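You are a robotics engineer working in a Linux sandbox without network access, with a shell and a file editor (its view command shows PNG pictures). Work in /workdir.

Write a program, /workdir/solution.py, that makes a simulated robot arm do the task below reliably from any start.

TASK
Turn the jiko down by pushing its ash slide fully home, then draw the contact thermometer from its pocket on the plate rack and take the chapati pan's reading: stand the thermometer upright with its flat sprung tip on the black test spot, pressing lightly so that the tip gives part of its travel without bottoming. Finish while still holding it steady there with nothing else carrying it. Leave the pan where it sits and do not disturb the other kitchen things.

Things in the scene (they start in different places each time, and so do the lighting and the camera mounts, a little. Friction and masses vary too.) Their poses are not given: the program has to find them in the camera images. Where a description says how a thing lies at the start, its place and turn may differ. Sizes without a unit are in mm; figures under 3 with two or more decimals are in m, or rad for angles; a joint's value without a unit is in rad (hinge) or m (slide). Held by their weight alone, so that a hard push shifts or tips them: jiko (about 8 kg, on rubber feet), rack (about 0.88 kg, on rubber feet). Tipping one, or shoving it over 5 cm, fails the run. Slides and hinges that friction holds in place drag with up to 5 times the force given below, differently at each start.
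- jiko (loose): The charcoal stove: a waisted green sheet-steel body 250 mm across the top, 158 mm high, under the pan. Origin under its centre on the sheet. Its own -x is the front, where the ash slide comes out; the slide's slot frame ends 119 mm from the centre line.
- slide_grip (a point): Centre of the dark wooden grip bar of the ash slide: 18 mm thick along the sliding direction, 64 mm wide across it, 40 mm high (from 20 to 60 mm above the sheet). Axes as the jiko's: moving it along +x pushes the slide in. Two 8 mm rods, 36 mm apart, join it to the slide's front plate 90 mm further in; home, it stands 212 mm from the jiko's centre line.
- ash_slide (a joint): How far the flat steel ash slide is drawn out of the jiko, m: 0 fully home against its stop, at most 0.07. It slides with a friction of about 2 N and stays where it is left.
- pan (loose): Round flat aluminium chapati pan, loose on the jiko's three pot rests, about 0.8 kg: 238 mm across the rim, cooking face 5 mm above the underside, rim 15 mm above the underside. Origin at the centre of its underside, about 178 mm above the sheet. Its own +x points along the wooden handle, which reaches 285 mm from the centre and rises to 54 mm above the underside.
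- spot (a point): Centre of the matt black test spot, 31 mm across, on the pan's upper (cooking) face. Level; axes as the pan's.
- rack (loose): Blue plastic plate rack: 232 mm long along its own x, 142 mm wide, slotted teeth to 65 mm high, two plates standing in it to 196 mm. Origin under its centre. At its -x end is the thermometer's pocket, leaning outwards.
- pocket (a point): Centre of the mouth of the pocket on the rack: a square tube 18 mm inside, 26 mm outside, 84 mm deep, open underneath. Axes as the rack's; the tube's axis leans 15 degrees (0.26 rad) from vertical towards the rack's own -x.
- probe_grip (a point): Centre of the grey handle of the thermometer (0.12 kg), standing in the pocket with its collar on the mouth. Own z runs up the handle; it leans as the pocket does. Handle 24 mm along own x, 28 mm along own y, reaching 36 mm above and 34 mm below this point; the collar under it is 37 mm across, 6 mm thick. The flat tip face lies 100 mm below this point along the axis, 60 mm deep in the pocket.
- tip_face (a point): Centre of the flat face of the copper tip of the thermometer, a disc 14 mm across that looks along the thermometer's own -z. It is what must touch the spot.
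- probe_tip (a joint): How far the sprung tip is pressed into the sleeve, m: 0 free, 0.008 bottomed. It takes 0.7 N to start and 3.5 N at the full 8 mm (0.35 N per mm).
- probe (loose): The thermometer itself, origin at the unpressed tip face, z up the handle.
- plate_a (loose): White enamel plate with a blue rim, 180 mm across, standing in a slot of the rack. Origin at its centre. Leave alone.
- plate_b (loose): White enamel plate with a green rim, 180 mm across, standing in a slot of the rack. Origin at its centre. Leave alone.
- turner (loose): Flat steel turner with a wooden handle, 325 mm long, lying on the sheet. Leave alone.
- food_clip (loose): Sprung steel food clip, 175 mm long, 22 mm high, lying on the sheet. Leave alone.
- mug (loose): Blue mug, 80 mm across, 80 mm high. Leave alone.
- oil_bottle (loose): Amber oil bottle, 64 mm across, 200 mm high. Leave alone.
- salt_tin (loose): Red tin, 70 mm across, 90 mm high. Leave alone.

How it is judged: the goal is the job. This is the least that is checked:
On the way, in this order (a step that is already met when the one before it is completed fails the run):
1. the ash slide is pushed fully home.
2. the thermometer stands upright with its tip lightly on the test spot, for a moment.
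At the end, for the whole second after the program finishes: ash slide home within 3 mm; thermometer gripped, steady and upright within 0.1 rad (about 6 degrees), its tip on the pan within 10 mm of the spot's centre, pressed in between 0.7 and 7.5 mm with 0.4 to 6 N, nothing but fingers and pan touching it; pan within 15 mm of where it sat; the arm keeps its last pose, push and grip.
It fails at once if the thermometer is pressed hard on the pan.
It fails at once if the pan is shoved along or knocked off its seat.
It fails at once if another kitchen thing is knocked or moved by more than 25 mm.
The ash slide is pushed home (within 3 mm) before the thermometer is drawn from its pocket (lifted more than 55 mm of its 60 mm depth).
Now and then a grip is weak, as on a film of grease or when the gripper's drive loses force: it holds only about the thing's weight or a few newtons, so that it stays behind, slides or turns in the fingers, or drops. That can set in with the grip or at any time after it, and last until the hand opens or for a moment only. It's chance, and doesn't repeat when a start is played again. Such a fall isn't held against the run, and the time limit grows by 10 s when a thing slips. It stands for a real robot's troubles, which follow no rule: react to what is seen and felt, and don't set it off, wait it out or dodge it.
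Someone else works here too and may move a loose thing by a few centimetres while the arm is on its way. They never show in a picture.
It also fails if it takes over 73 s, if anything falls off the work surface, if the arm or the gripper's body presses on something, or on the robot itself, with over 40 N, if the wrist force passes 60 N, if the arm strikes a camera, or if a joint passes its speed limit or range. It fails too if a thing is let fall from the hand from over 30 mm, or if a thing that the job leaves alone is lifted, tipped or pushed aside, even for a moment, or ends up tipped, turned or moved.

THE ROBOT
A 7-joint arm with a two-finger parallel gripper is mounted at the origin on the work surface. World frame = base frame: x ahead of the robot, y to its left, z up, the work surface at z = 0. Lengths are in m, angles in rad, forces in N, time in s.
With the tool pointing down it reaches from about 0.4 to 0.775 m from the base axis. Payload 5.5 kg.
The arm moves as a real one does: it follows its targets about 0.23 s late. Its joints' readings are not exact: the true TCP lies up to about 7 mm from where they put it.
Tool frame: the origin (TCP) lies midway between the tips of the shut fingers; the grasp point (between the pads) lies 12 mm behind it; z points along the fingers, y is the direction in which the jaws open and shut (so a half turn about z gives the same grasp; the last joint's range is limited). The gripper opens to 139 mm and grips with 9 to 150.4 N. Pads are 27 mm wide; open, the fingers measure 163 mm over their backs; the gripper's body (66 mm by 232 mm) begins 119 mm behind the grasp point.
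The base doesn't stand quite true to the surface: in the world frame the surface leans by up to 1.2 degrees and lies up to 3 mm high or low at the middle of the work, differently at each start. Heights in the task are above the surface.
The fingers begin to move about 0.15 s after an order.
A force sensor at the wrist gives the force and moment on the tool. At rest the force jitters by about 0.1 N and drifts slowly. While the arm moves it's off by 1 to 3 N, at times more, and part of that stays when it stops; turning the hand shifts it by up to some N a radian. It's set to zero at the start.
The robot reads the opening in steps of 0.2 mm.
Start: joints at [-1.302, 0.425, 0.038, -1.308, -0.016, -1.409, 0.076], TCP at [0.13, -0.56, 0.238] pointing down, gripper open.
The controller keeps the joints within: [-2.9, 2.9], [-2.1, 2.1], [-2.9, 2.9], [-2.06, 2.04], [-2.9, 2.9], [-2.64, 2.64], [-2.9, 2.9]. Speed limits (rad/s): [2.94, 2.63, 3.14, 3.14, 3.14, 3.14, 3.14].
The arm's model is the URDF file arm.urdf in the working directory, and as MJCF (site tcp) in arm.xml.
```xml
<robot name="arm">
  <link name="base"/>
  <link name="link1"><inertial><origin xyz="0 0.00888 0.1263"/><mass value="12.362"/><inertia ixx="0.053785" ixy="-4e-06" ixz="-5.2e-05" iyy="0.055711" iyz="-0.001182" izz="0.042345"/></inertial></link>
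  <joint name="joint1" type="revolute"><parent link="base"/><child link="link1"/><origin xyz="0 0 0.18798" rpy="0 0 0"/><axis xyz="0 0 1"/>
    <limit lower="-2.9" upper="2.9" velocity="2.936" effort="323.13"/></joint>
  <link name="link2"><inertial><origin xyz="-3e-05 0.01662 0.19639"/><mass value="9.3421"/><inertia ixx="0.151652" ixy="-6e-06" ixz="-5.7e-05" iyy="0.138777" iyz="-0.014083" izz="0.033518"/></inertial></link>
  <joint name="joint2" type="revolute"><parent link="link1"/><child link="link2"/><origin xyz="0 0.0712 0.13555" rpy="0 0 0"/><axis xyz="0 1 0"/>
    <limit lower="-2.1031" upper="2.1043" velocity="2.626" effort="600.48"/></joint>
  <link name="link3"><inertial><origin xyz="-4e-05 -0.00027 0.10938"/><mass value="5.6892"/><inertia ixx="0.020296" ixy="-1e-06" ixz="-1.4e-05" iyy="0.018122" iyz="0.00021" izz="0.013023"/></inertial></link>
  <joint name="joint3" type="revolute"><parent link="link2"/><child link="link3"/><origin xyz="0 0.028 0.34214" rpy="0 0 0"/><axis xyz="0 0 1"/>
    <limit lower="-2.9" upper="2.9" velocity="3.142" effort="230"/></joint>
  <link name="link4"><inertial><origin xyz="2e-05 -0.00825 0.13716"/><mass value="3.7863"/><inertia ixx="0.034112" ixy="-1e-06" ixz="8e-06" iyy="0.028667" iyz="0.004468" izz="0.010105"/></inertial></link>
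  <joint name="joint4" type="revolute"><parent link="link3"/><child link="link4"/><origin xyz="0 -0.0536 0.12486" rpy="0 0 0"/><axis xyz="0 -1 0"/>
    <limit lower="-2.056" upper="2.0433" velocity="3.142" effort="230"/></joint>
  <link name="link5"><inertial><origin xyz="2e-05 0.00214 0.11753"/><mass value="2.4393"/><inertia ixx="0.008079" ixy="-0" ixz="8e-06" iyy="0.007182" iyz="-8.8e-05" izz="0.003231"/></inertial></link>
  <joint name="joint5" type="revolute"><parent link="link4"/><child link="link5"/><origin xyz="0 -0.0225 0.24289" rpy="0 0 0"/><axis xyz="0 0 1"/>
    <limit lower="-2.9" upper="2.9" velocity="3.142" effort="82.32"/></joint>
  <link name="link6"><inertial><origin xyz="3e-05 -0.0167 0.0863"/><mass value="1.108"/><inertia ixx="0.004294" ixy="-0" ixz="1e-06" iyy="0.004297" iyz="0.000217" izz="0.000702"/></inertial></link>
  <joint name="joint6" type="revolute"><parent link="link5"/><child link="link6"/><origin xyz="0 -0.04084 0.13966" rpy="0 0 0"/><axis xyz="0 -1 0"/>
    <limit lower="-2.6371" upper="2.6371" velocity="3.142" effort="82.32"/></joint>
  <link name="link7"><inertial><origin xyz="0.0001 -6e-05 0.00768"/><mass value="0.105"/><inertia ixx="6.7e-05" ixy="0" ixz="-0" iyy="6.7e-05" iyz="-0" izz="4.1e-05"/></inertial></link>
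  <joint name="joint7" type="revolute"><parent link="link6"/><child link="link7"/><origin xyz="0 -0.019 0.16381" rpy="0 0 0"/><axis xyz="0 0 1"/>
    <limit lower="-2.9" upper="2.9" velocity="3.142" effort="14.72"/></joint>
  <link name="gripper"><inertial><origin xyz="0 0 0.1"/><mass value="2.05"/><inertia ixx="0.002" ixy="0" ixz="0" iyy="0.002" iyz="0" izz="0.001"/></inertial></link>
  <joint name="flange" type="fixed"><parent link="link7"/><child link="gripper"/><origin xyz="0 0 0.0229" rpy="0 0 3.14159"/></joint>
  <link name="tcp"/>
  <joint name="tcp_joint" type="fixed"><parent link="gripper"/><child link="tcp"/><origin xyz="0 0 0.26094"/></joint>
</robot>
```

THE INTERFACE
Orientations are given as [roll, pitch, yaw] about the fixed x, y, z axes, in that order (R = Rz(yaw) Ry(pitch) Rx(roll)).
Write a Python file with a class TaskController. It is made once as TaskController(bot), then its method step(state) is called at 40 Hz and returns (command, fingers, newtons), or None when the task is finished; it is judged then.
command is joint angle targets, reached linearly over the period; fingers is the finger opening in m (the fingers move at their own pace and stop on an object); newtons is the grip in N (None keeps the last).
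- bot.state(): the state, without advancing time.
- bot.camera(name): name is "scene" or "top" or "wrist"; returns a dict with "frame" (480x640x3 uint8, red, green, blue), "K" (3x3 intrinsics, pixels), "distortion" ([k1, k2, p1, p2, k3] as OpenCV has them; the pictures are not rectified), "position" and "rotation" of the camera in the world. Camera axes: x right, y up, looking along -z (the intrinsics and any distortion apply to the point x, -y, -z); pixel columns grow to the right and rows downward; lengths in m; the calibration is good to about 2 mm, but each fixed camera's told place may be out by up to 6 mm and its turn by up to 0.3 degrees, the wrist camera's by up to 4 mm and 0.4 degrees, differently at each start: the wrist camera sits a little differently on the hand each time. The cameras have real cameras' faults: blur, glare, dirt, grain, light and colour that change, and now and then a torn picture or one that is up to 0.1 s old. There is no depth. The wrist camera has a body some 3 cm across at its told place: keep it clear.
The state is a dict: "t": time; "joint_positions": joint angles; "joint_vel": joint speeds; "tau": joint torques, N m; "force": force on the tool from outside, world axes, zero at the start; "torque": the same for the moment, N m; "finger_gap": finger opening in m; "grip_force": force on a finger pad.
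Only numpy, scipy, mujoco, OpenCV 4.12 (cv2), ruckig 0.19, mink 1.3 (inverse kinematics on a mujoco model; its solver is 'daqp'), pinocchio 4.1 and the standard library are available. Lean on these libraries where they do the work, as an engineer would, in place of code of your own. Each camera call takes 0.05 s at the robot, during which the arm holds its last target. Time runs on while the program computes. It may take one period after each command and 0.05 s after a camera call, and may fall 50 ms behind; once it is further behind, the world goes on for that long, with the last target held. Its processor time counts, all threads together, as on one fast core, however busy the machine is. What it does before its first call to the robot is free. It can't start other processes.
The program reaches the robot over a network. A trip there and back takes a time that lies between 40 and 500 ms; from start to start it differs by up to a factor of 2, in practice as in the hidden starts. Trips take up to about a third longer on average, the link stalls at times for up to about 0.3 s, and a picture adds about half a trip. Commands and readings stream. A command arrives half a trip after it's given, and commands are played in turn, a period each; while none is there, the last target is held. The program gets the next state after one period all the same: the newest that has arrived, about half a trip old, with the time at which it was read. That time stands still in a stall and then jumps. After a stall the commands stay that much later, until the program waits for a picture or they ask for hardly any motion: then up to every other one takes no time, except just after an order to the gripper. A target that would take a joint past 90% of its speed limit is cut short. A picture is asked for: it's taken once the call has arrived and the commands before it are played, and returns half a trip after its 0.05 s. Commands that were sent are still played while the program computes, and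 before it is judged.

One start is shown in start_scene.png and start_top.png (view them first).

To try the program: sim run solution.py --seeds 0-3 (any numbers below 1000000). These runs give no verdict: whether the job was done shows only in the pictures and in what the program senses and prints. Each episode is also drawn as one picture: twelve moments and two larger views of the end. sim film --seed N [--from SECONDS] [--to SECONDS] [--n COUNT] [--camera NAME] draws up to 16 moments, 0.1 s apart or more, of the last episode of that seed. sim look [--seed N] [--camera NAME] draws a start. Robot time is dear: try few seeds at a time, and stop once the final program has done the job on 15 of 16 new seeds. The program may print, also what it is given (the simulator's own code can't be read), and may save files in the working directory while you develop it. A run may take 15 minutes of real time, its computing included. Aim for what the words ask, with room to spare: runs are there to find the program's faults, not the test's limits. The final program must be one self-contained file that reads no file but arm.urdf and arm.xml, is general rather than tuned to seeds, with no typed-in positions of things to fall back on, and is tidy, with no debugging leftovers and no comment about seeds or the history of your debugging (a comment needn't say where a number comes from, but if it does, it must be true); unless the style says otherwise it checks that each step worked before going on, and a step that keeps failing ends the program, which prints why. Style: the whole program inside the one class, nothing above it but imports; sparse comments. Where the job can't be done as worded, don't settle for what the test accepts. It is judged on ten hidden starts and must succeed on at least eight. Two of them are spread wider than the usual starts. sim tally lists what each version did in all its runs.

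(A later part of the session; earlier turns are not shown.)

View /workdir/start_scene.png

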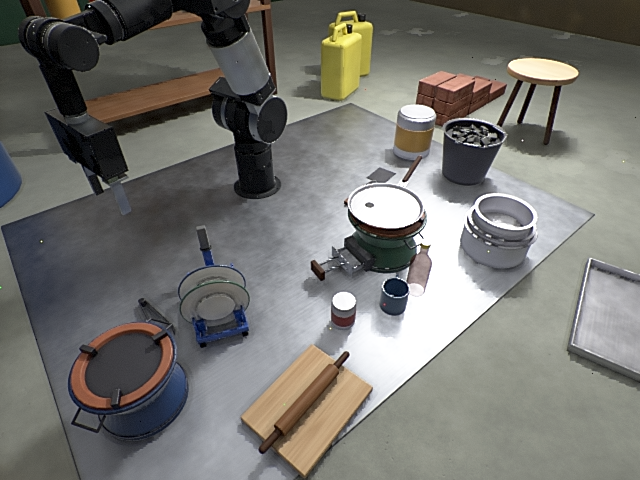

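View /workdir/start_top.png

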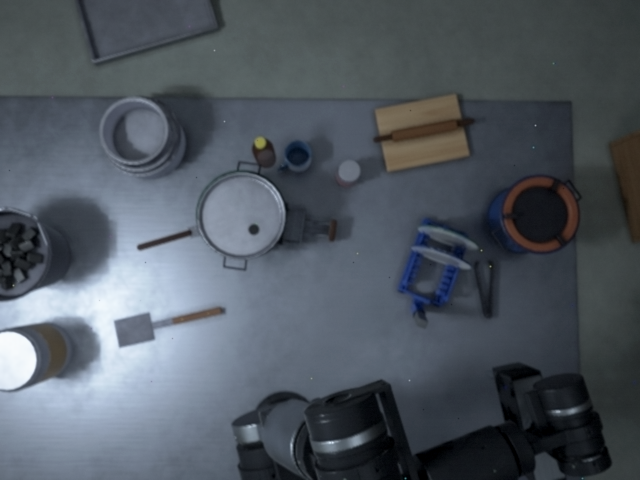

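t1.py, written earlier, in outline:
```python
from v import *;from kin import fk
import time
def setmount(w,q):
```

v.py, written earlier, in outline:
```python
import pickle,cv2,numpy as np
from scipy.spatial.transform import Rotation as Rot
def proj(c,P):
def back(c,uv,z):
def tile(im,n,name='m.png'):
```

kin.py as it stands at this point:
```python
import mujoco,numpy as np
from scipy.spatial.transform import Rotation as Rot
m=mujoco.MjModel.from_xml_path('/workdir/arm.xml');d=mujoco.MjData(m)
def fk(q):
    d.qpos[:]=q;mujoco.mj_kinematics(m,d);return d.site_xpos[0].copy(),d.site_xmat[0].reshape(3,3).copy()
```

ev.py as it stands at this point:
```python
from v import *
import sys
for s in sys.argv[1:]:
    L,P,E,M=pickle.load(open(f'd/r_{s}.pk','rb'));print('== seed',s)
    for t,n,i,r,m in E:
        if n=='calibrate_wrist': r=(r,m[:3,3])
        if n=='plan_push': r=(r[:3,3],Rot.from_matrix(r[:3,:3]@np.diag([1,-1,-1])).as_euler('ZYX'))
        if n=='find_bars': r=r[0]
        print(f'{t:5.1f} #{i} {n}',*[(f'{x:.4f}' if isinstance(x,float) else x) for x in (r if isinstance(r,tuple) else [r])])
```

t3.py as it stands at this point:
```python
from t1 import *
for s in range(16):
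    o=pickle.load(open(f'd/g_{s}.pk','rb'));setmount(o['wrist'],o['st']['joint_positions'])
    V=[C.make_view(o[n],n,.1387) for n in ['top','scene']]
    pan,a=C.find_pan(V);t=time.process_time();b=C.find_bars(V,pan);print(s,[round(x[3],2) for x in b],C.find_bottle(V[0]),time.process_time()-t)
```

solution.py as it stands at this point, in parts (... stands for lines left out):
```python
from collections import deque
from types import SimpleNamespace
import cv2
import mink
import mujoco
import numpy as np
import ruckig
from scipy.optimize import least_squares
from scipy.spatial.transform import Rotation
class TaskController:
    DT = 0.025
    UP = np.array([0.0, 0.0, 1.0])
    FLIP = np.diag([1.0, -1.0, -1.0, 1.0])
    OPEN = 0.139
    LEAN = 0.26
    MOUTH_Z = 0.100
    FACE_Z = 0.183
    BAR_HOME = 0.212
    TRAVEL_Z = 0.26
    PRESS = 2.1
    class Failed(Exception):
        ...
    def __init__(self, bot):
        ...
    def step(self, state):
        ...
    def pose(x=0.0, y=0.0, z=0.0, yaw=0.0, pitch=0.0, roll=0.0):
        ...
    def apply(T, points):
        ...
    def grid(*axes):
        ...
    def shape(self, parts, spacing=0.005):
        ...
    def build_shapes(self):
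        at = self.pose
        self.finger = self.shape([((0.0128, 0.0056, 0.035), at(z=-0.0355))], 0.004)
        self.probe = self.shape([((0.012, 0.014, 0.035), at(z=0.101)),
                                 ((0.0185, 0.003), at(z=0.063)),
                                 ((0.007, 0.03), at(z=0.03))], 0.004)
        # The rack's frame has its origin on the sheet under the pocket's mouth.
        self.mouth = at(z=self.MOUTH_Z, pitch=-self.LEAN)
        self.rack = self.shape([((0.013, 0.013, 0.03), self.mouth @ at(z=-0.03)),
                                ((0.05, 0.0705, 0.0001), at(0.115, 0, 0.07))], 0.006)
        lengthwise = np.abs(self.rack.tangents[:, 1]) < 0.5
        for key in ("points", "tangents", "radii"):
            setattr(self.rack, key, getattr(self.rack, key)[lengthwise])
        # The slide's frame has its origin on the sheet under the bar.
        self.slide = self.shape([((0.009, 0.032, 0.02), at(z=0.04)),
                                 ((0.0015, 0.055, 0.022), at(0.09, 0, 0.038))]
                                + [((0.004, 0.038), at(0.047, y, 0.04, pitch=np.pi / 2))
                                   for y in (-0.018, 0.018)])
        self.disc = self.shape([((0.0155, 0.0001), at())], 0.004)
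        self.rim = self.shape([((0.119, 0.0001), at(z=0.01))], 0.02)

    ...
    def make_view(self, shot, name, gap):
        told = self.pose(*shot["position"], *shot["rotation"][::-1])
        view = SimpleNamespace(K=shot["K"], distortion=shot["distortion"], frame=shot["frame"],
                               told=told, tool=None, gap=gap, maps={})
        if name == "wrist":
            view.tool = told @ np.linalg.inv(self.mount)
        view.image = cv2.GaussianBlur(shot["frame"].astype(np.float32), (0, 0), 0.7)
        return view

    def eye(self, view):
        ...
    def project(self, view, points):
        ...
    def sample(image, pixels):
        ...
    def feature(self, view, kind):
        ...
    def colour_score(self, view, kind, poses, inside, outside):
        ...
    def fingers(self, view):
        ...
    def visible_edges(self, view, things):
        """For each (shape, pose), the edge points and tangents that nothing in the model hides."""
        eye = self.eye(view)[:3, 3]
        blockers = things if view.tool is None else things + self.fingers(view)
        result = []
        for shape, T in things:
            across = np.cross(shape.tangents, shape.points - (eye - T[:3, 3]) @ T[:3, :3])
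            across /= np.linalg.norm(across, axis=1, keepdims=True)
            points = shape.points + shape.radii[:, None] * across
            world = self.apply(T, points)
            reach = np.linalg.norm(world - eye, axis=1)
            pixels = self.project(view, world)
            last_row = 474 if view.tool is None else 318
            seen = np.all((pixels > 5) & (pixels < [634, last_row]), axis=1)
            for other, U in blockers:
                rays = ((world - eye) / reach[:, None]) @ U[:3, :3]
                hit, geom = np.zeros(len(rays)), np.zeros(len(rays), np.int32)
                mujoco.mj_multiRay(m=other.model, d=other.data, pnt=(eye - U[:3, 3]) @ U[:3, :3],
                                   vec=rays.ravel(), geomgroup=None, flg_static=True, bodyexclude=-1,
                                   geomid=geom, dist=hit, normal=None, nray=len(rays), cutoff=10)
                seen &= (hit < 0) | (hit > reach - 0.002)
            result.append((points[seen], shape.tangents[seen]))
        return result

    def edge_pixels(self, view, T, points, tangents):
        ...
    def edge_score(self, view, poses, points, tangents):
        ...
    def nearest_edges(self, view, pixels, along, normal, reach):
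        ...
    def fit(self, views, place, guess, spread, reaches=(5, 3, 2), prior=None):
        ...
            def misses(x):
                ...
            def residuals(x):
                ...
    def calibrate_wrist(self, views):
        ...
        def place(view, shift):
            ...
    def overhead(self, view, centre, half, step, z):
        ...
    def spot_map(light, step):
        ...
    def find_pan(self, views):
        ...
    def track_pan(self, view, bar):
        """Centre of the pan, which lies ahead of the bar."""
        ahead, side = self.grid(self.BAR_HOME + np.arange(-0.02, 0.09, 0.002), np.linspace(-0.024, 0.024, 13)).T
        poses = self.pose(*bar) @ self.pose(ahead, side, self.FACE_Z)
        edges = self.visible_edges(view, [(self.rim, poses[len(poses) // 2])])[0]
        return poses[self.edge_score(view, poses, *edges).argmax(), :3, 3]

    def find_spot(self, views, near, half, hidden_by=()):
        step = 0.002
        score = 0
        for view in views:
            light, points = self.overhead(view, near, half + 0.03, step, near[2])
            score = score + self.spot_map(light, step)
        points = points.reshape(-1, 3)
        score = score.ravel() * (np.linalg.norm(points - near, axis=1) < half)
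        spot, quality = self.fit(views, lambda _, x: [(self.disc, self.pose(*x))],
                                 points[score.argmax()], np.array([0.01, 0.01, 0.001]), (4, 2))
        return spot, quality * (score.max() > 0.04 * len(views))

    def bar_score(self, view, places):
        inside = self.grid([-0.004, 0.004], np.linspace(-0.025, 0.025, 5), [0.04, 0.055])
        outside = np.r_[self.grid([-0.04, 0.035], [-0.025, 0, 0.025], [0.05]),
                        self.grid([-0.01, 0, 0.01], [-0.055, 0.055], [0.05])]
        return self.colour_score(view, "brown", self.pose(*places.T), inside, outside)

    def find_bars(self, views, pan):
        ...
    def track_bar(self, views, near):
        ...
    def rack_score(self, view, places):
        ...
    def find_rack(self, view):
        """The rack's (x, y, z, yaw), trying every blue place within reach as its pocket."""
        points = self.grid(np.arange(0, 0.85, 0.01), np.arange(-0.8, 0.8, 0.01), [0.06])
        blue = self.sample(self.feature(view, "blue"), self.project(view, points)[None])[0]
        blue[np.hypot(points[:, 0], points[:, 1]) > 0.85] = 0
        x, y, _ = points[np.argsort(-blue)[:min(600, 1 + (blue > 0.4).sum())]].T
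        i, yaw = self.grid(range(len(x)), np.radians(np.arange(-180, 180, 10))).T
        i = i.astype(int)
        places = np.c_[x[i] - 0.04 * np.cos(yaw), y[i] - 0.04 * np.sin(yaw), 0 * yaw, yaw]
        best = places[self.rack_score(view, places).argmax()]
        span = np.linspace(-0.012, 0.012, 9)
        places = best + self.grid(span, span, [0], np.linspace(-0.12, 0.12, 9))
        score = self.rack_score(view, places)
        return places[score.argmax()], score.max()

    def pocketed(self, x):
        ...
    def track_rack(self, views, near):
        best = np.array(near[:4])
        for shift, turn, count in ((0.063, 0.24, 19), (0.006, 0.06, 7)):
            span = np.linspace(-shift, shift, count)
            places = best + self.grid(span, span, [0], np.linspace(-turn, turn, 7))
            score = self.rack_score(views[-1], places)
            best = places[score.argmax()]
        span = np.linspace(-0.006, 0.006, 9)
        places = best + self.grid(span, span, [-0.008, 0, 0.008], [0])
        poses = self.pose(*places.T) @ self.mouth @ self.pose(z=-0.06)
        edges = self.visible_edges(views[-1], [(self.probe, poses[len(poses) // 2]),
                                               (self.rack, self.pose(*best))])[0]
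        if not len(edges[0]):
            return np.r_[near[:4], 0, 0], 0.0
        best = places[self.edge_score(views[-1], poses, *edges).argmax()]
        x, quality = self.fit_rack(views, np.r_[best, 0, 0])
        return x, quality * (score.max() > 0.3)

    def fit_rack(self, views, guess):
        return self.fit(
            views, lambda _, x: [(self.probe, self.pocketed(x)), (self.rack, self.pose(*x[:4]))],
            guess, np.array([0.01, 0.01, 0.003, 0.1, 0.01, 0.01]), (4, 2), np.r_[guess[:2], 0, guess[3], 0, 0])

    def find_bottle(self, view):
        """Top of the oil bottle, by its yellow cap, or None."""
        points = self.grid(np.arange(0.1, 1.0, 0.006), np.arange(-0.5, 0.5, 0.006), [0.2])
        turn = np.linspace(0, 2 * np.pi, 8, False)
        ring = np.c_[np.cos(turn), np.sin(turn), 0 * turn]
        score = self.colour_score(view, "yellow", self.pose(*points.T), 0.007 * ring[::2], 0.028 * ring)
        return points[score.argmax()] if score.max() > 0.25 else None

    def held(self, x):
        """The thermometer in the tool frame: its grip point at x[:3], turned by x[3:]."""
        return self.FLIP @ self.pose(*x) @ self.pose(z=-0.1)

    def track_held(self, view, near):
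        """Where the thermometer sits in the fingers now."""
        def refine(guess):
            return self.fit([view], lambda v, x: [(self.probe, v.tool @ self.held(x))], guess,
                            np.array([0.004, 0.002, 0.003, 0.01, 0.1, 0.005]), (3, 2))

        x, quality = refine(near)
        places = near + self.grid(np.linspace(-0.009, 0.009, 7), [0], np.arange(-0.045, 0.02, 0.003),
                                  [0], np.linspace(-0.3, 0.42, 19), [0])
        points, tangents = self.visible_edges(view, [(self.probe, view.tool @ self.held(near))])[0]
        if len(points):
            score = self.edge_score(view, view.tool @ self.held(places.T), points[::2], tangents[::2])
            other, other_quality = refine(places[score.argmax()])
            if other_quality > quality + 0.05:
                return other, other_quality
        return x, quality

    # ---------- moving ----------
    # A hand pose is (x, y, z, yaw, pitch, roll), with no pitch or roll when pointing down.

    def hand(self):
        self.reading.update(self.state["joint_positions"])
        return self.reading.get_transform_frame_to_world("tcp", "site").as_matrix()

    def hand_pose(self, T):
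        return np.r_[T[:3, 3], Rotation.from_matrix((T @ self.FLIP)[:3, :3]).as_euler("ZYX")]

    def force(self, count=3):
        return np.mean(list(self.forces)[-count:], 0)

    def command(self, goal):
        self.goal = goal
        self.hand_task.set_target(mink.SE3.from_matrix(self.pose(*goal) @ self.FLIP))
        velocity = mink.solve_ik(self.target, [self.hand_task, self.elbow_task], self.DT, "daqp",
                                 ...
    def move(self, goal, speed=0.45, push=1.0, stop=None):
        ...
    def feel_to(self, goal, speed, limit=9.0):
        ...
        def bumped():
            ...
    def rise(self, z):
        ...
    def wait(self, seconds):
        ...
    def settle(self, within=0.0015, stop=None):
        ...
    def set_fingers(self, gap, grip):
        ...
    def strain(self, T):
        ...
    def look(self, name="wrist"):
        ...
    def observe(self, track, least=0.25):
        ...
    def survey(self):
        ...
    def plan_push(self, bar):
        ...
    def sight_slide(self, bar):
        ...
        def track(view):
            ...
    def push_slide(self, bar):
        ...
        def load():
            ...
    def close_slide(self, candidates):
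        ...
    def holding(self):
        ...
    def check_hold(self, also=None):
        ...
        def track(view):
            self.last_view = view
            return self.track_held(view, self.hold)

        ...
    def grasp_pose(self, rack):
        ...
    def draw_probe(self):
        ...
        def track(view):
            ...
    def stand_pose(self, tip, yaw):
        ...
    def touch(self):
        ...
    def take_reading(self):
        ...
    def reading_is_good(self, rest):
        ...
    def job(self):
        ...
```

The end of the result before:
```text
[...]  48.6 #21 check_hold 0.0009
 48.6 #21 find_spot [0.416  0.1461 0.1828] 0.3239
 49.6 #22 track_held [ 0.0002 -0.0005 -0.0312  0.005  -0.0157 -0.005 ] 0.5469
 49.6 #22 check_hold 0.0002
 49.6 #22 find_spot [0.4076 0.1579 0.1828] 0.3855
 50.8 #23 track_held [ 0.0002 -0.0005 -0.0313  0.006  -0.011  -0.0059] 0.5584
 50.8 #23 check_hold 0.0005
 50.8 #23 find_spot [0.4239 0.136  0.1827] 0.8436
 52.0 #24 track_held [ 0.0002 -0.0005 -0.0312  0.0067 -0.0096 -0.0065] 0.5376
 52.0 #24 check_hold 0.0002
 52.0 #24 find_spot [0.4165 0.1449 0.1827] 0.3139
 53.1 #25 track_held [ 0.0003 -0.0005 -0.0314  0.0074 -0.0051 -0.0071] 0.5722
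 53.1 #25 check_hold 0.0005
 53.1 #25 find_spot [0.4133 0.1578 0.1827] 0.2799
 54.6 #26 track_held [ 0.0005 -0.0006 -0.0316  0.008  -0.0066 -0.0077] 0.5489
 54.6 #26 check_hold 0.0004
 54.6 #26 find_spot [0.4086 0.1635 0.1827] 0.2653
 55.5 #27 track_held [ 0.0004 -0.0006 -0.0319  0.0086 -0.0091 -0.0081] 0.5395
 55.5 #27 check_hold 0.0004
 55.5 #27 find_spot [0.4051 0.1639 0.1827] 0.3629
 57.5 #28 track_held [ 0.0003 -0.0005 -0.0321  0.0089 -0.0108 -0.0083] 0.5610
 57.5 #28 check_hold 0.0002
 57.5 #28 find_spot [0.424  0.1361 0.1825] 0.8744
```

```bash
cd /workdir; cat > sh.py <<'E'
from t1 import *
import sys
def load(s):
    L,P,E,M=pickle.load(open(f'd/r_{s}.pk','rb'));C.mount=M;return L,P,E
def view(P,E,i):
    e=[e for e in E if e[2]<=i];C.mount_fix=e[-1][4];return C.make_view(P[i][2],P[i][1],P[i][3])
if __name__=='__main__':
  im=[]
  for a in sys.argv[1:]:
    s,ii=a.split(':');L,P,E=load(s)
    for i in map(int,ii.split(',')):
      v=view(P,E,i);th=[]
      for t,n,j,r,m in E:
        if j==i and n=='track_held': th=[(C.probe,v.tool@C.held(r[0]))]
        if j==i and n=='fit_rack': th=[(C.probe,C.pocketed(r[0])),(C.rack,C.pose(*r[0][:4]))]
        if j==i and n=='track_bar': th=[(C.slide,C.pose(*r[0]))]
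        if j==i and n=='find_spot': th+=[(C.disc,C.pose(*r[0]))]
      a=draw(v,th or [(C.disc,C.pose(.5))],60,5,np.array([322,275]));cv2.putText(a,f'{s}:{i}',(5,20),0,.7,(0,255,255),2);im.append(a)
  tile(im,3)
E
python3 sh.py 9:9,10,11,15,16,17,20,21,23; sim film --seed 9 --from 8 --to 42 --n 16
```

View /workdir/m.png

View /workdir/pics/film_21_9.png

```text
picture: /workdir/pics/part_0_9.png
```

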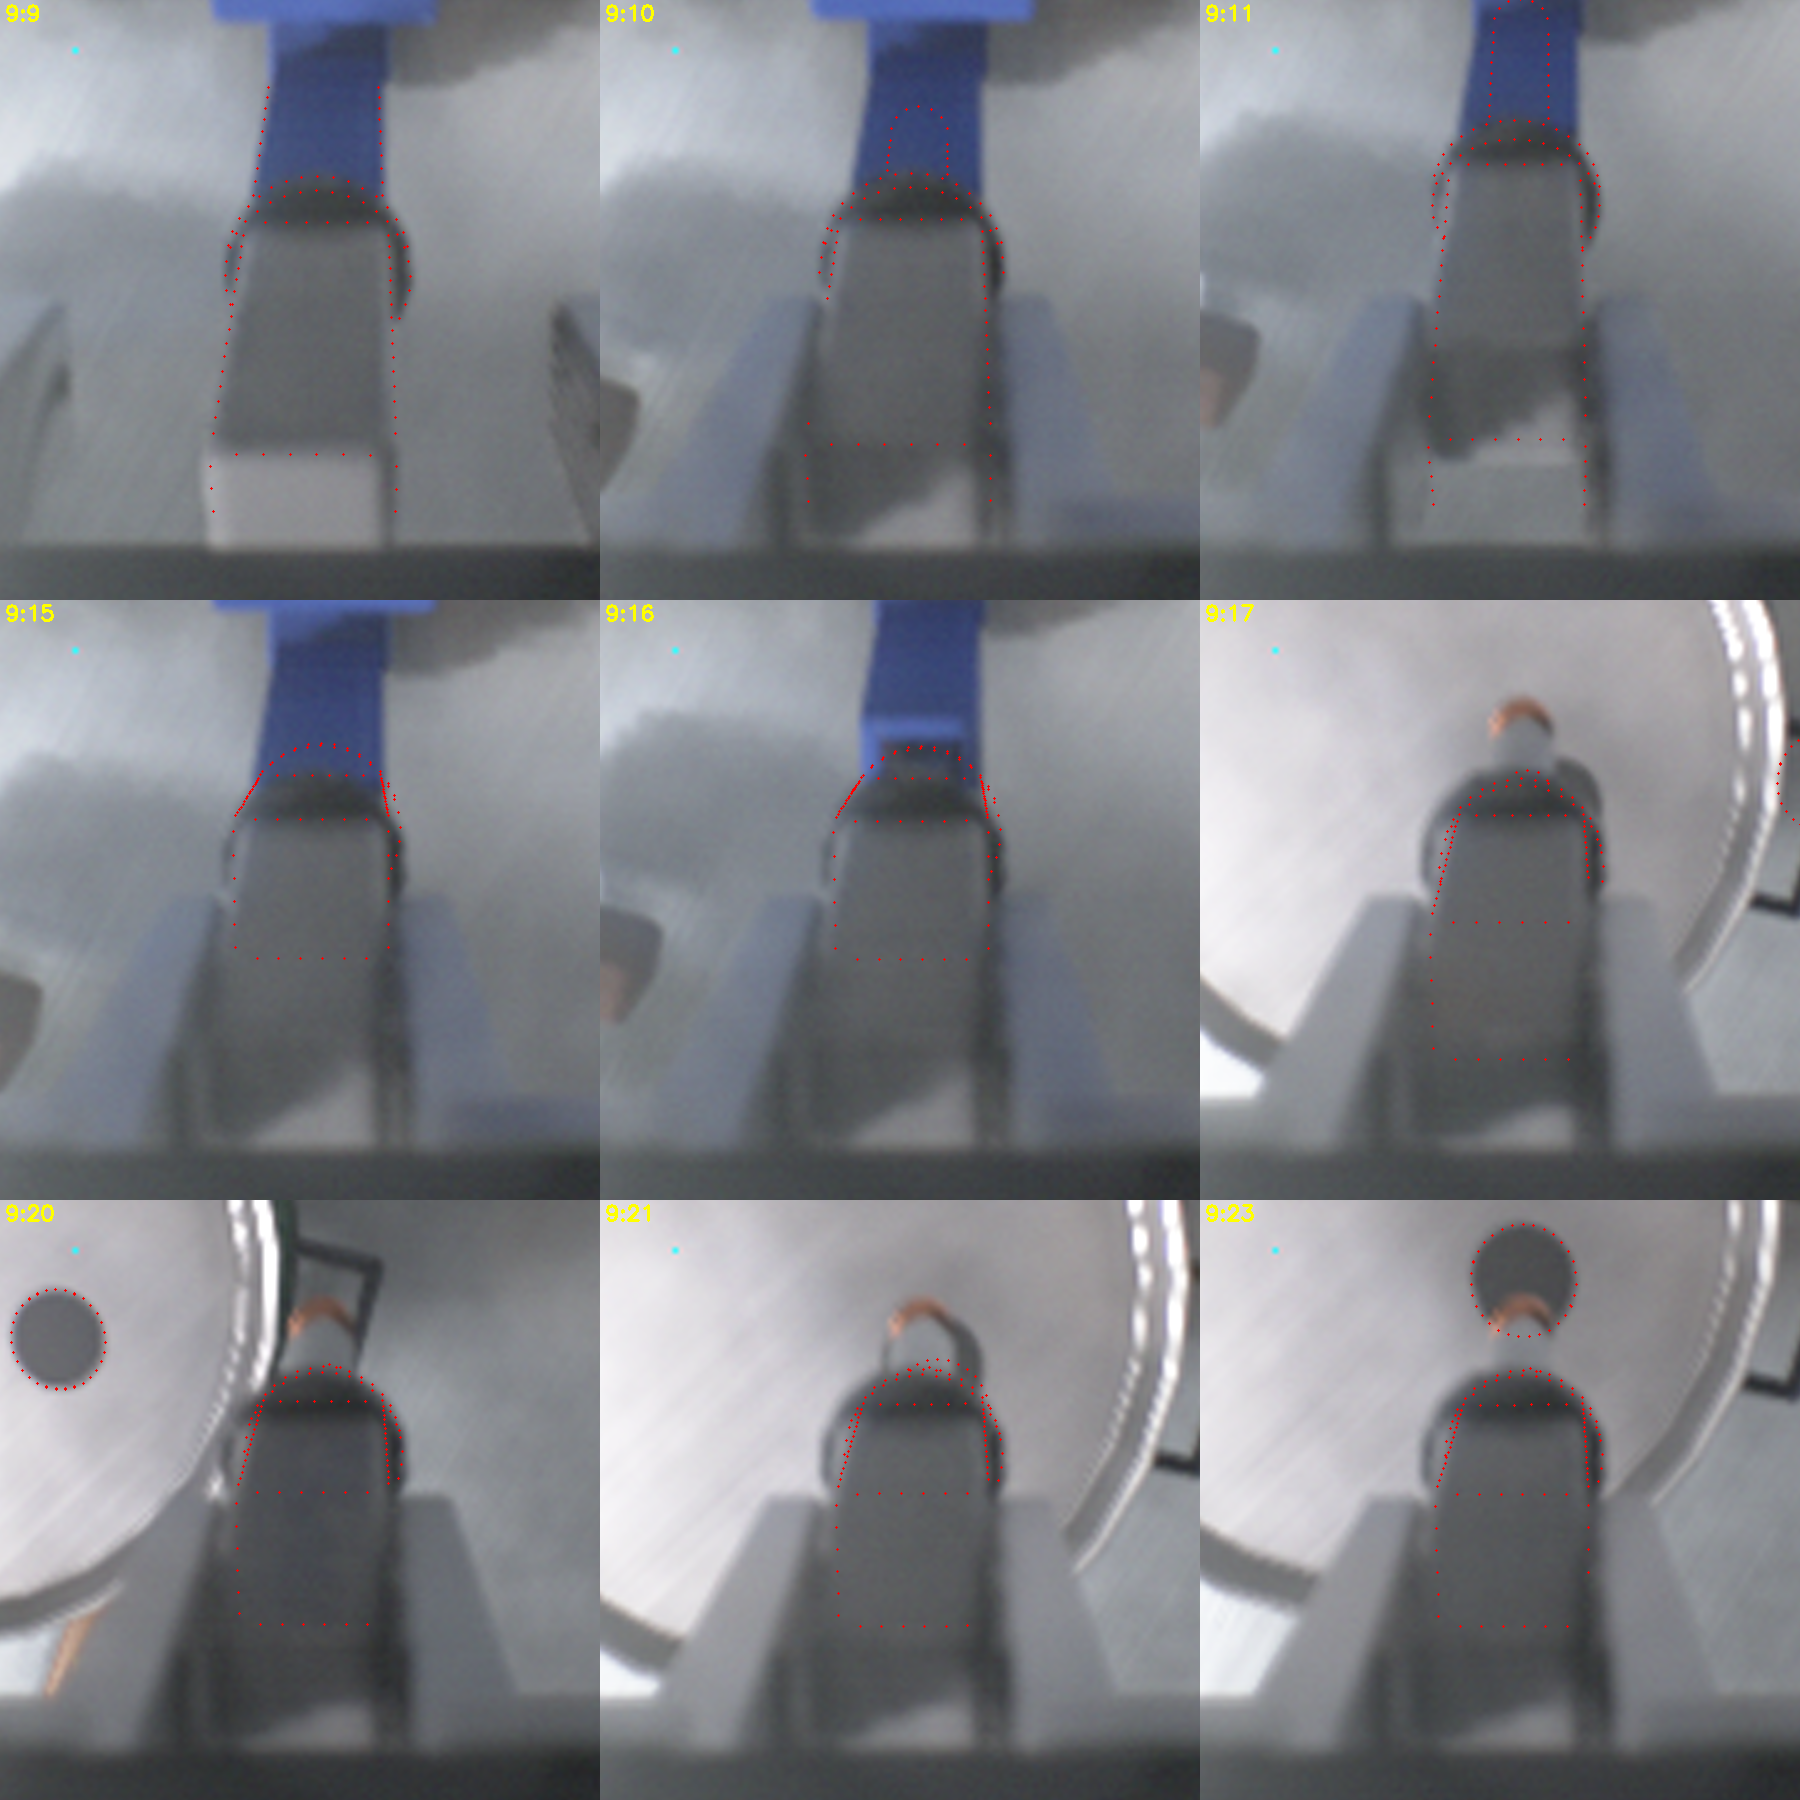

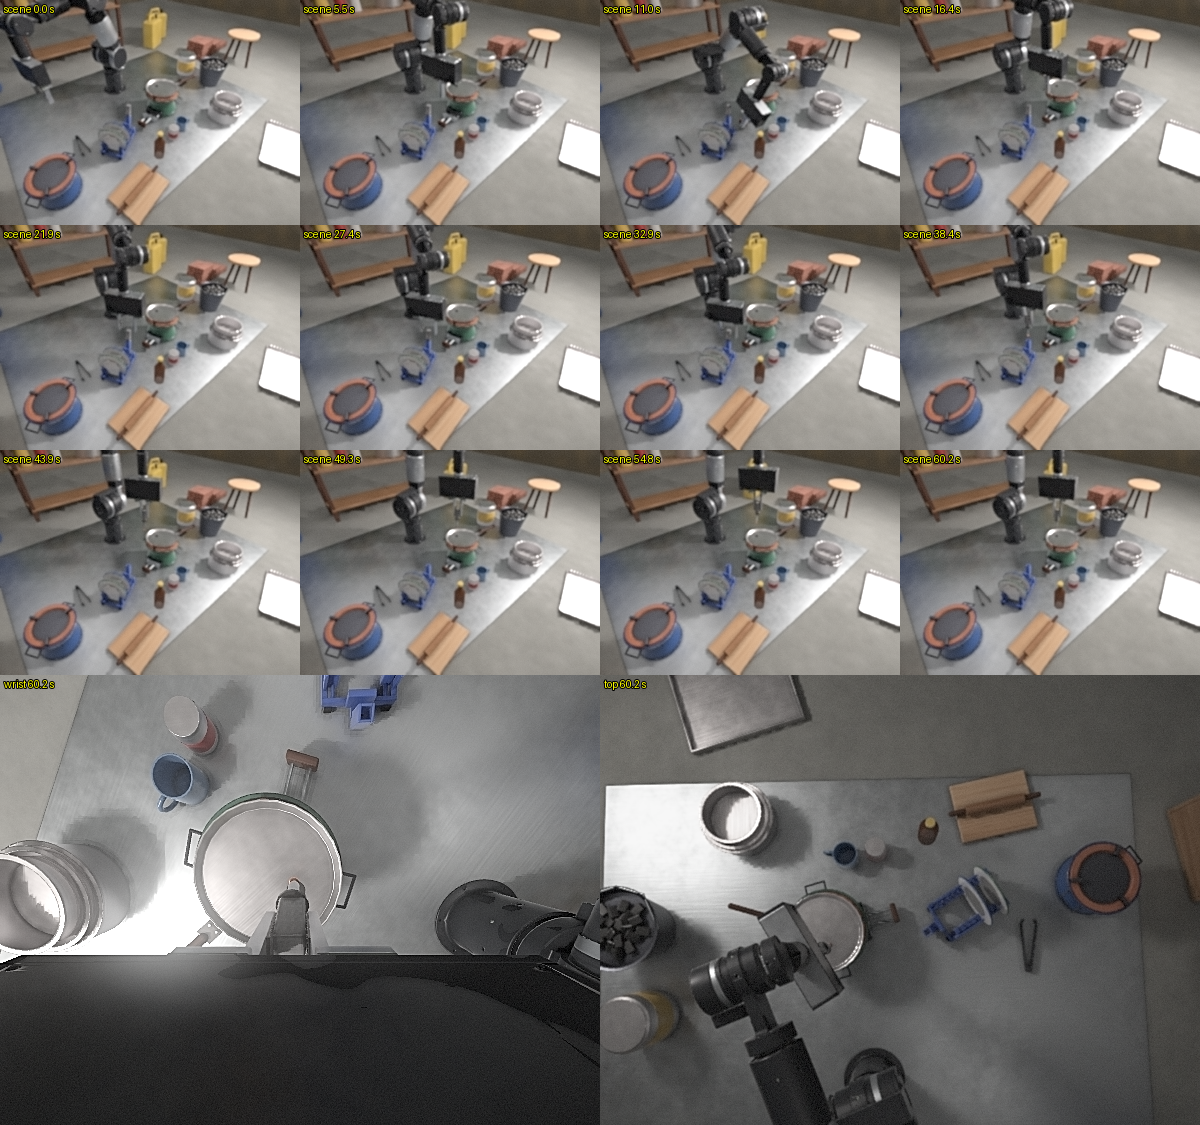

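```bash
cd /workdir; cat > fp.py <<'E'
from v import *;from kin import fk
import sys
im=[]
for a in sys.argv[1:]:
    s,t0,t1=a.split(':');L,P,E,M=pickle.load(open(f'd/r_{s}.pk','rb'));l=[x for x in L if float(t0)<x[0]['t']<float(t1)];t=[x[0]['t'] for x in l]
    im+=[plot(t,[x[0]['force'] for x in l],260,title=s+' force'),plot(t,[[x[0]['grip_force'],1e3*x[0]['finger_gap']] for x in l],160,title='grip gap'),plot(t,[[1e3*x[1][2],1e3*fk(x[0]['joint_positions'])[0][2]] for x in l],160,title='z')]
cv2.imwrite('m.png',np.vstack(im))
E
python3 fp.py 9:23:42 9:7:16
```

View /workdir/m.png

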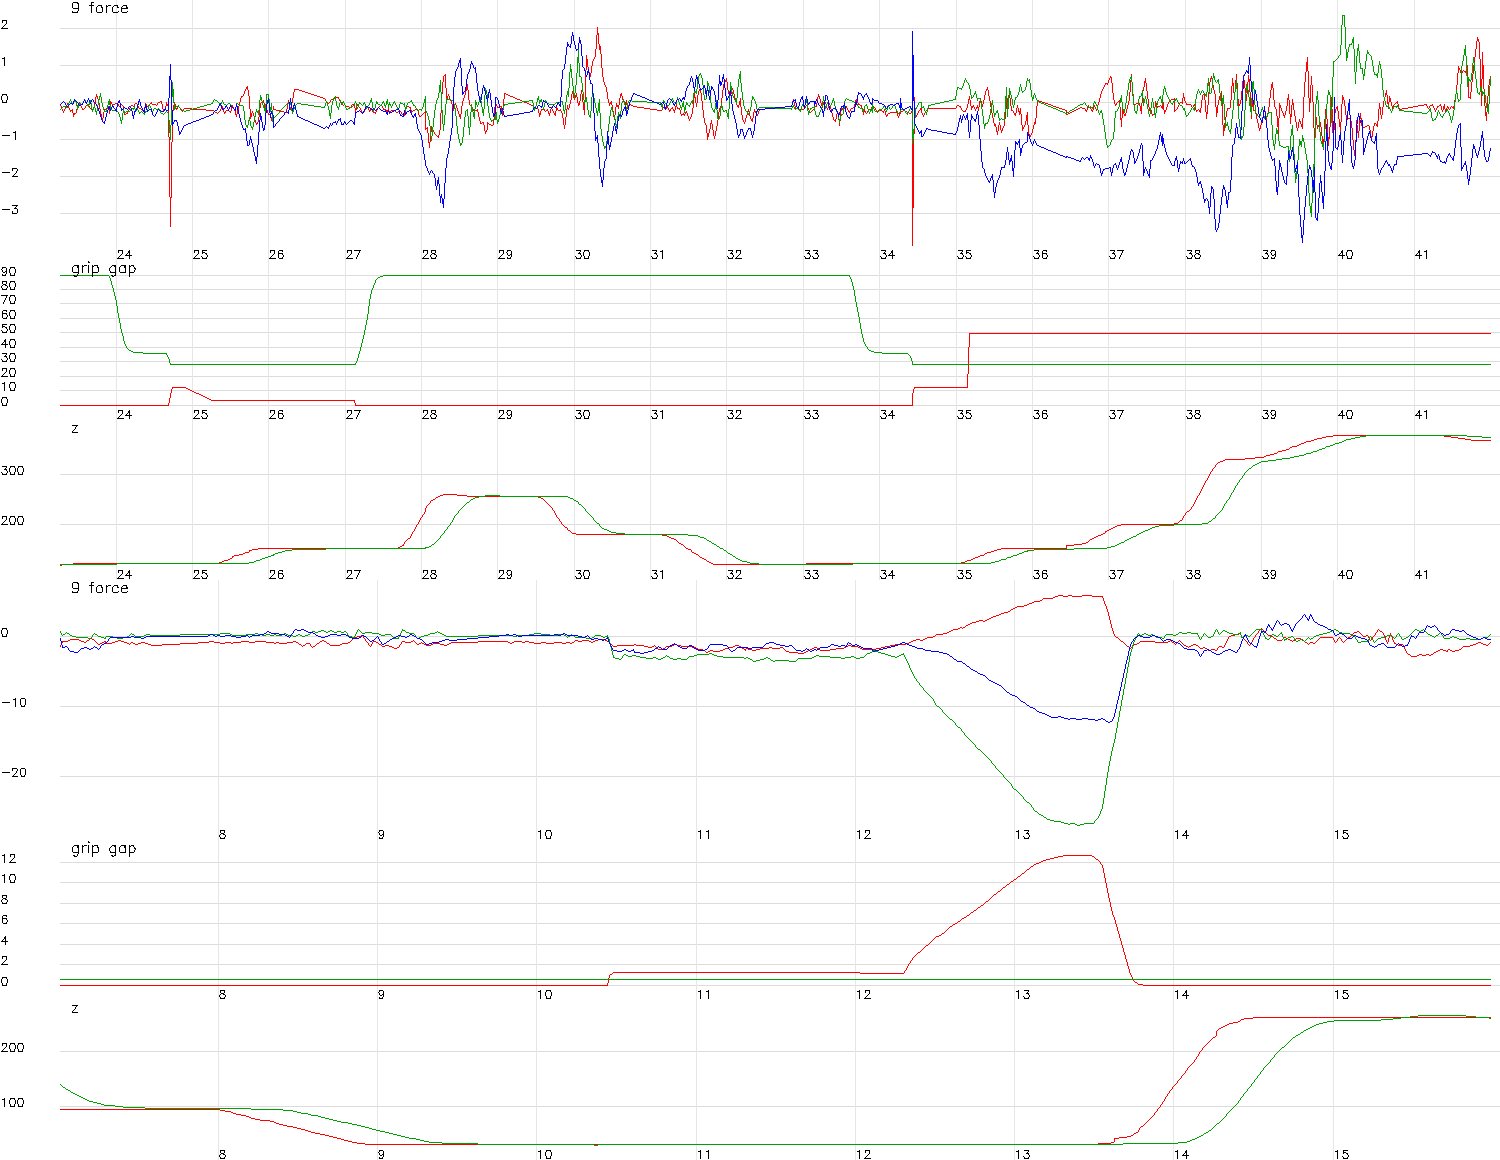

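```bash
cd /workdir; python3 - <<'E'
s=open('vis.txt').read()
s=s.replace("((0.007, 0.03), at(z=0.03))], 0.004)","((0.008, 0.0255), at(z=0.0345)),\n                                 ((0.007, 0.0045), at(z=0.0045))], 0.003)")
s=s.replace("gap=gap, maps={})","gap=gap, maps={}, blockers=[])")
s=s.replace("things + self.fingers(view)","things + view.blockers + self.fingers(view)")
a=s.index("    def find_spot");b=s.index("    def bar_score")
s=s[:a]+'''    def find_spot(self, view, near, half):
        step = 0.002
        light, points = self.overhead(view, near, half + 0.03, step, near[2])
        points = points.reshape(-1, 3)
        score = self.spot_map(light, step).ravel() * (np.linalg.norm(points - near, axis=1) < half)
        spot, quality = self.fit_spot(view, points[score.argmax()])
        return spot, quality * (score.max() > 0.03)

    def fit_spot(self, view, near):
        xy, quality = self.fit([view], lambda _, x: [(self.disc, self.pose(*x, near[2]))],
                               near[:2], np.full(2, 0.01), (4, 2))
        return np.r_[xy, near[2]], quality

'''+s[b:]
a=s.index("    def held(")
s=s[:a]+'''    def held(self, x):
        """The thermometer in the tool frame: shifted and turned between the pads, then slid down."""
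        ahead, side, pitch, slid = x
        return self.FLIP @ self.pose(ahead, side, 0.012, 0, pitch) @ self.pose(z=-0.1 - slid)

    def probe_score(self, view, poses, tip=True):
        """Evidence for the dark collar and copper tip, for poses whose +x side faces the camera."""
        collar = self.grid([0.015, 0.0175], [-0.005, 0, 0.005], [0.065])
        handle = self.grid([0.012], [-0.006, 0.006], [0.076, 0.082])
        score = np.clip(-self.colour_score(view, "light", poses, collar, handle), -0.3, 0.3)
        if tip:
            copper = self.grid([0.0065], [-0.003, 0, 0.003], [0.003, 0.006])
            around = self.grid([0.007], [-0.003, 0.003], [-0.012, 0.02])
            score += 0.5 * self.colour_score(view, "brown", poses, copper, around)
        return score

    def track_held(self, view, grasped, seated=False, pressed=0.0):
        """Where the thermometer sits in the fingers; seated in its pocket it can only slide."""
        shape = self.probe_top if seated else self.pressed_probe if pressed else self.probe
        turns = [0] if seated else np.linspace(-0.45, 0.45, 31)
        change = self.grid([-0.003, 0, 0.003], [0], turns, np.arange(-0.021, 0.046, 0.0015))
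        poses = view.tool @ self.held((grasped + change).T)
        score = self.probe_score(view, poses, not seated) - np.abs(change) @ [10, 0, 0.2, 2]
        best = np.argsort(-score)[:150]
        edges = self.visible_edges(view, [(shape, poses[best[0]])])[0]
        if not len(edges[0]):
            return grasped, 0.0
        best = best[np.argmax(score[best] + self.edge_score(view, poses[best], *edges))]
        x, quality = self.fit([view], lambda v, x: [(shape, v.tool @ self.held(x))], grasped + change[best],
                              np.array([0.0004, 0.001, 0.003 if seated else 0.1, 0.01]), (3, 2),
                              grasped + change[best] * [0, 0, 1, 1])
        return x, quality * (score[best] > 0)
'''
s=s.replace("""        self.probe = self.shape([((0.012, 0.014, 0.035), at(z=0.101)),
                                 ((0.0185, 0.003), at(z=0.063)),
                                 ((0.008, 0.0255), at(z=0.0345)),
                                 ((0.007, 0.0045), at(z=0.0045))], 0.003)
""","""        top = [((0.012, 0.014, 0.035), at(z=0.101)), ((0.0185, 0.003), at(z=0.063))]
        sleeve = [((0.008, 0.0255), at(z=0.0345))]
        self.probe_top = self.shape(top, 0.003)
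        self.probe = self.shape(top + sleeve + [((0.007, 0.0045), at(z=0.0045))], 0.003)
        self.pressed_probe = self.shape(top + sleeve + [((0.007, 0.0025), at(z=0.0065))], 0.003)
""").replace("pressed=0.0","pressed=False")
s=s.replace("[(self.probe, poses[len(poses) // 2])","[(self.probe_top, poses[len(poses) // 2])").replace("[(self.probe, self.pocketed(x))","[(self.probe_top, self.pocketed(x))")
s=s.replace("np.hypot(points[:, 0], points[:, 1]) > 0.85] = 0","np.hypot(points[:, 0], points[:, 1]) > 0.85] = 0")
open('vis.txt','w').write(s)
E
cat > t4.py <<'E'
from sh import *
L,P,E=load(9);im=[]
for i in [10,11,15,16,17,20,21,23,26]:
    v=view(P,E,i);t=time.process_time();x,q=C.track_held(v,np.array([0,0,-.26,0]),i<17);print(i,x,q,time.process_time()-t,C.probe_score(v,(v.tool@C.held(x))[None]));im.append(draw(v,[(C.probe,v.tool@C.held(x))],60,5,np.array([322,275])))
tile(im,3)
for s in [0,11,14,15]:
    o=pickle.load(open(f'd/g_{s}.pk','rb'));V=[C.make_view(o[n],n,.1387) for n in ['top','scene']]
    pan,a=C.find_pan(V);b=C.find_bars(V,pan);print(s,np.array(b))
    im=V[0].image;j=np.argmax((np.minimum(im[...,0],im[...,1])-im[...,2])[100:220,200:370]);print(im[100+j//170,200+j%170],np.median(im[80:320,80:560],(0,1)))
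E
python3 t4.py
```

View /workdir/m.png

```text
10 [ 0.      0.0006 -0.2599 -0.0008] 0.5360654592514038 0.01597585800000001 [0.3]
11 [-0.0001  0.0006 -0.2597  0.0257] 0.5543798804283142 0.012825794999999918 [0.3]
15 [ 0.      0.0003 -0.2601 -0.0007] 0.5201749801635742 0.013183110000000164 [0.3]
16 [ 0.      0.0003 -0.26   -0.0002] 0.4807029068470001 0.014110910999999948 [0.3]
17 [ 0.      0.0003 -0.2677  0.0004] 0.4857981204986572 0.030670202999999896 [0.6203]
20 [ 0.      0.0003 -0.2702 -0.0001] 0.4738306403160095 0.030884085999999922 [0.639]
21 [ 0.      0.0004 -0.2629 -0.0002] 0.5186536312103271 0.031260121000000085 [0.6541]
23 [ 0.      0.0004 -0.2603  0.0003] 0.475222110748291 0.030895808999999996 [0.7248]
26 [ 0.      0.0004 -0.263   0.0002] 0.5140087604522705 0.03596599399999989 [0.6962]
0 [[ 0.8311  0.0532  0.      2.5918]
 [ 0.3464  0.2662 -0.     -0.288 ]
 [ 0.6893 -0.0733  0.      1.8588]
 [ 0.363   0.3401 -0.     -0.5498]]
[204.2781 196.4566  99.2307] [122.9339 127.8256 130.9959]
11 [[0.4434 0.0583 0.     1.6232]
 [0.2211 0.2051 0.     0.4451]
 [0.2692 0.1597 0.     0.733 ]
 [0.2959 0.0571 0.     1.0734]]
[234.9931 235.8244 135.303 ] [191.6089 198.4219 195.7465]
14 [[ 0.4225 -0.1006  0.      1.3614]
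 [ 0.3024  0.2635 -0.     -0.576 ]
 [ 0.7483  0.1003  0.      2.9583]
 [ 0.6967  0.174  -0.     -3.0369]]
[194.6268 178.3645 101.0633] [113.1241 116.1483 120.7478]
15 [[ 0.5378  0.0218  0.      1.3614]
 [ 0.7019  0.095   0.      2.0944]
 [ 0.3336  0.2488  0.      0.1309]
 [ 0.324   0.3476 -0.     -0.2356]]
[199.5517 193.7265 109.3105] [121.0195 121.3276 122.1607]
```

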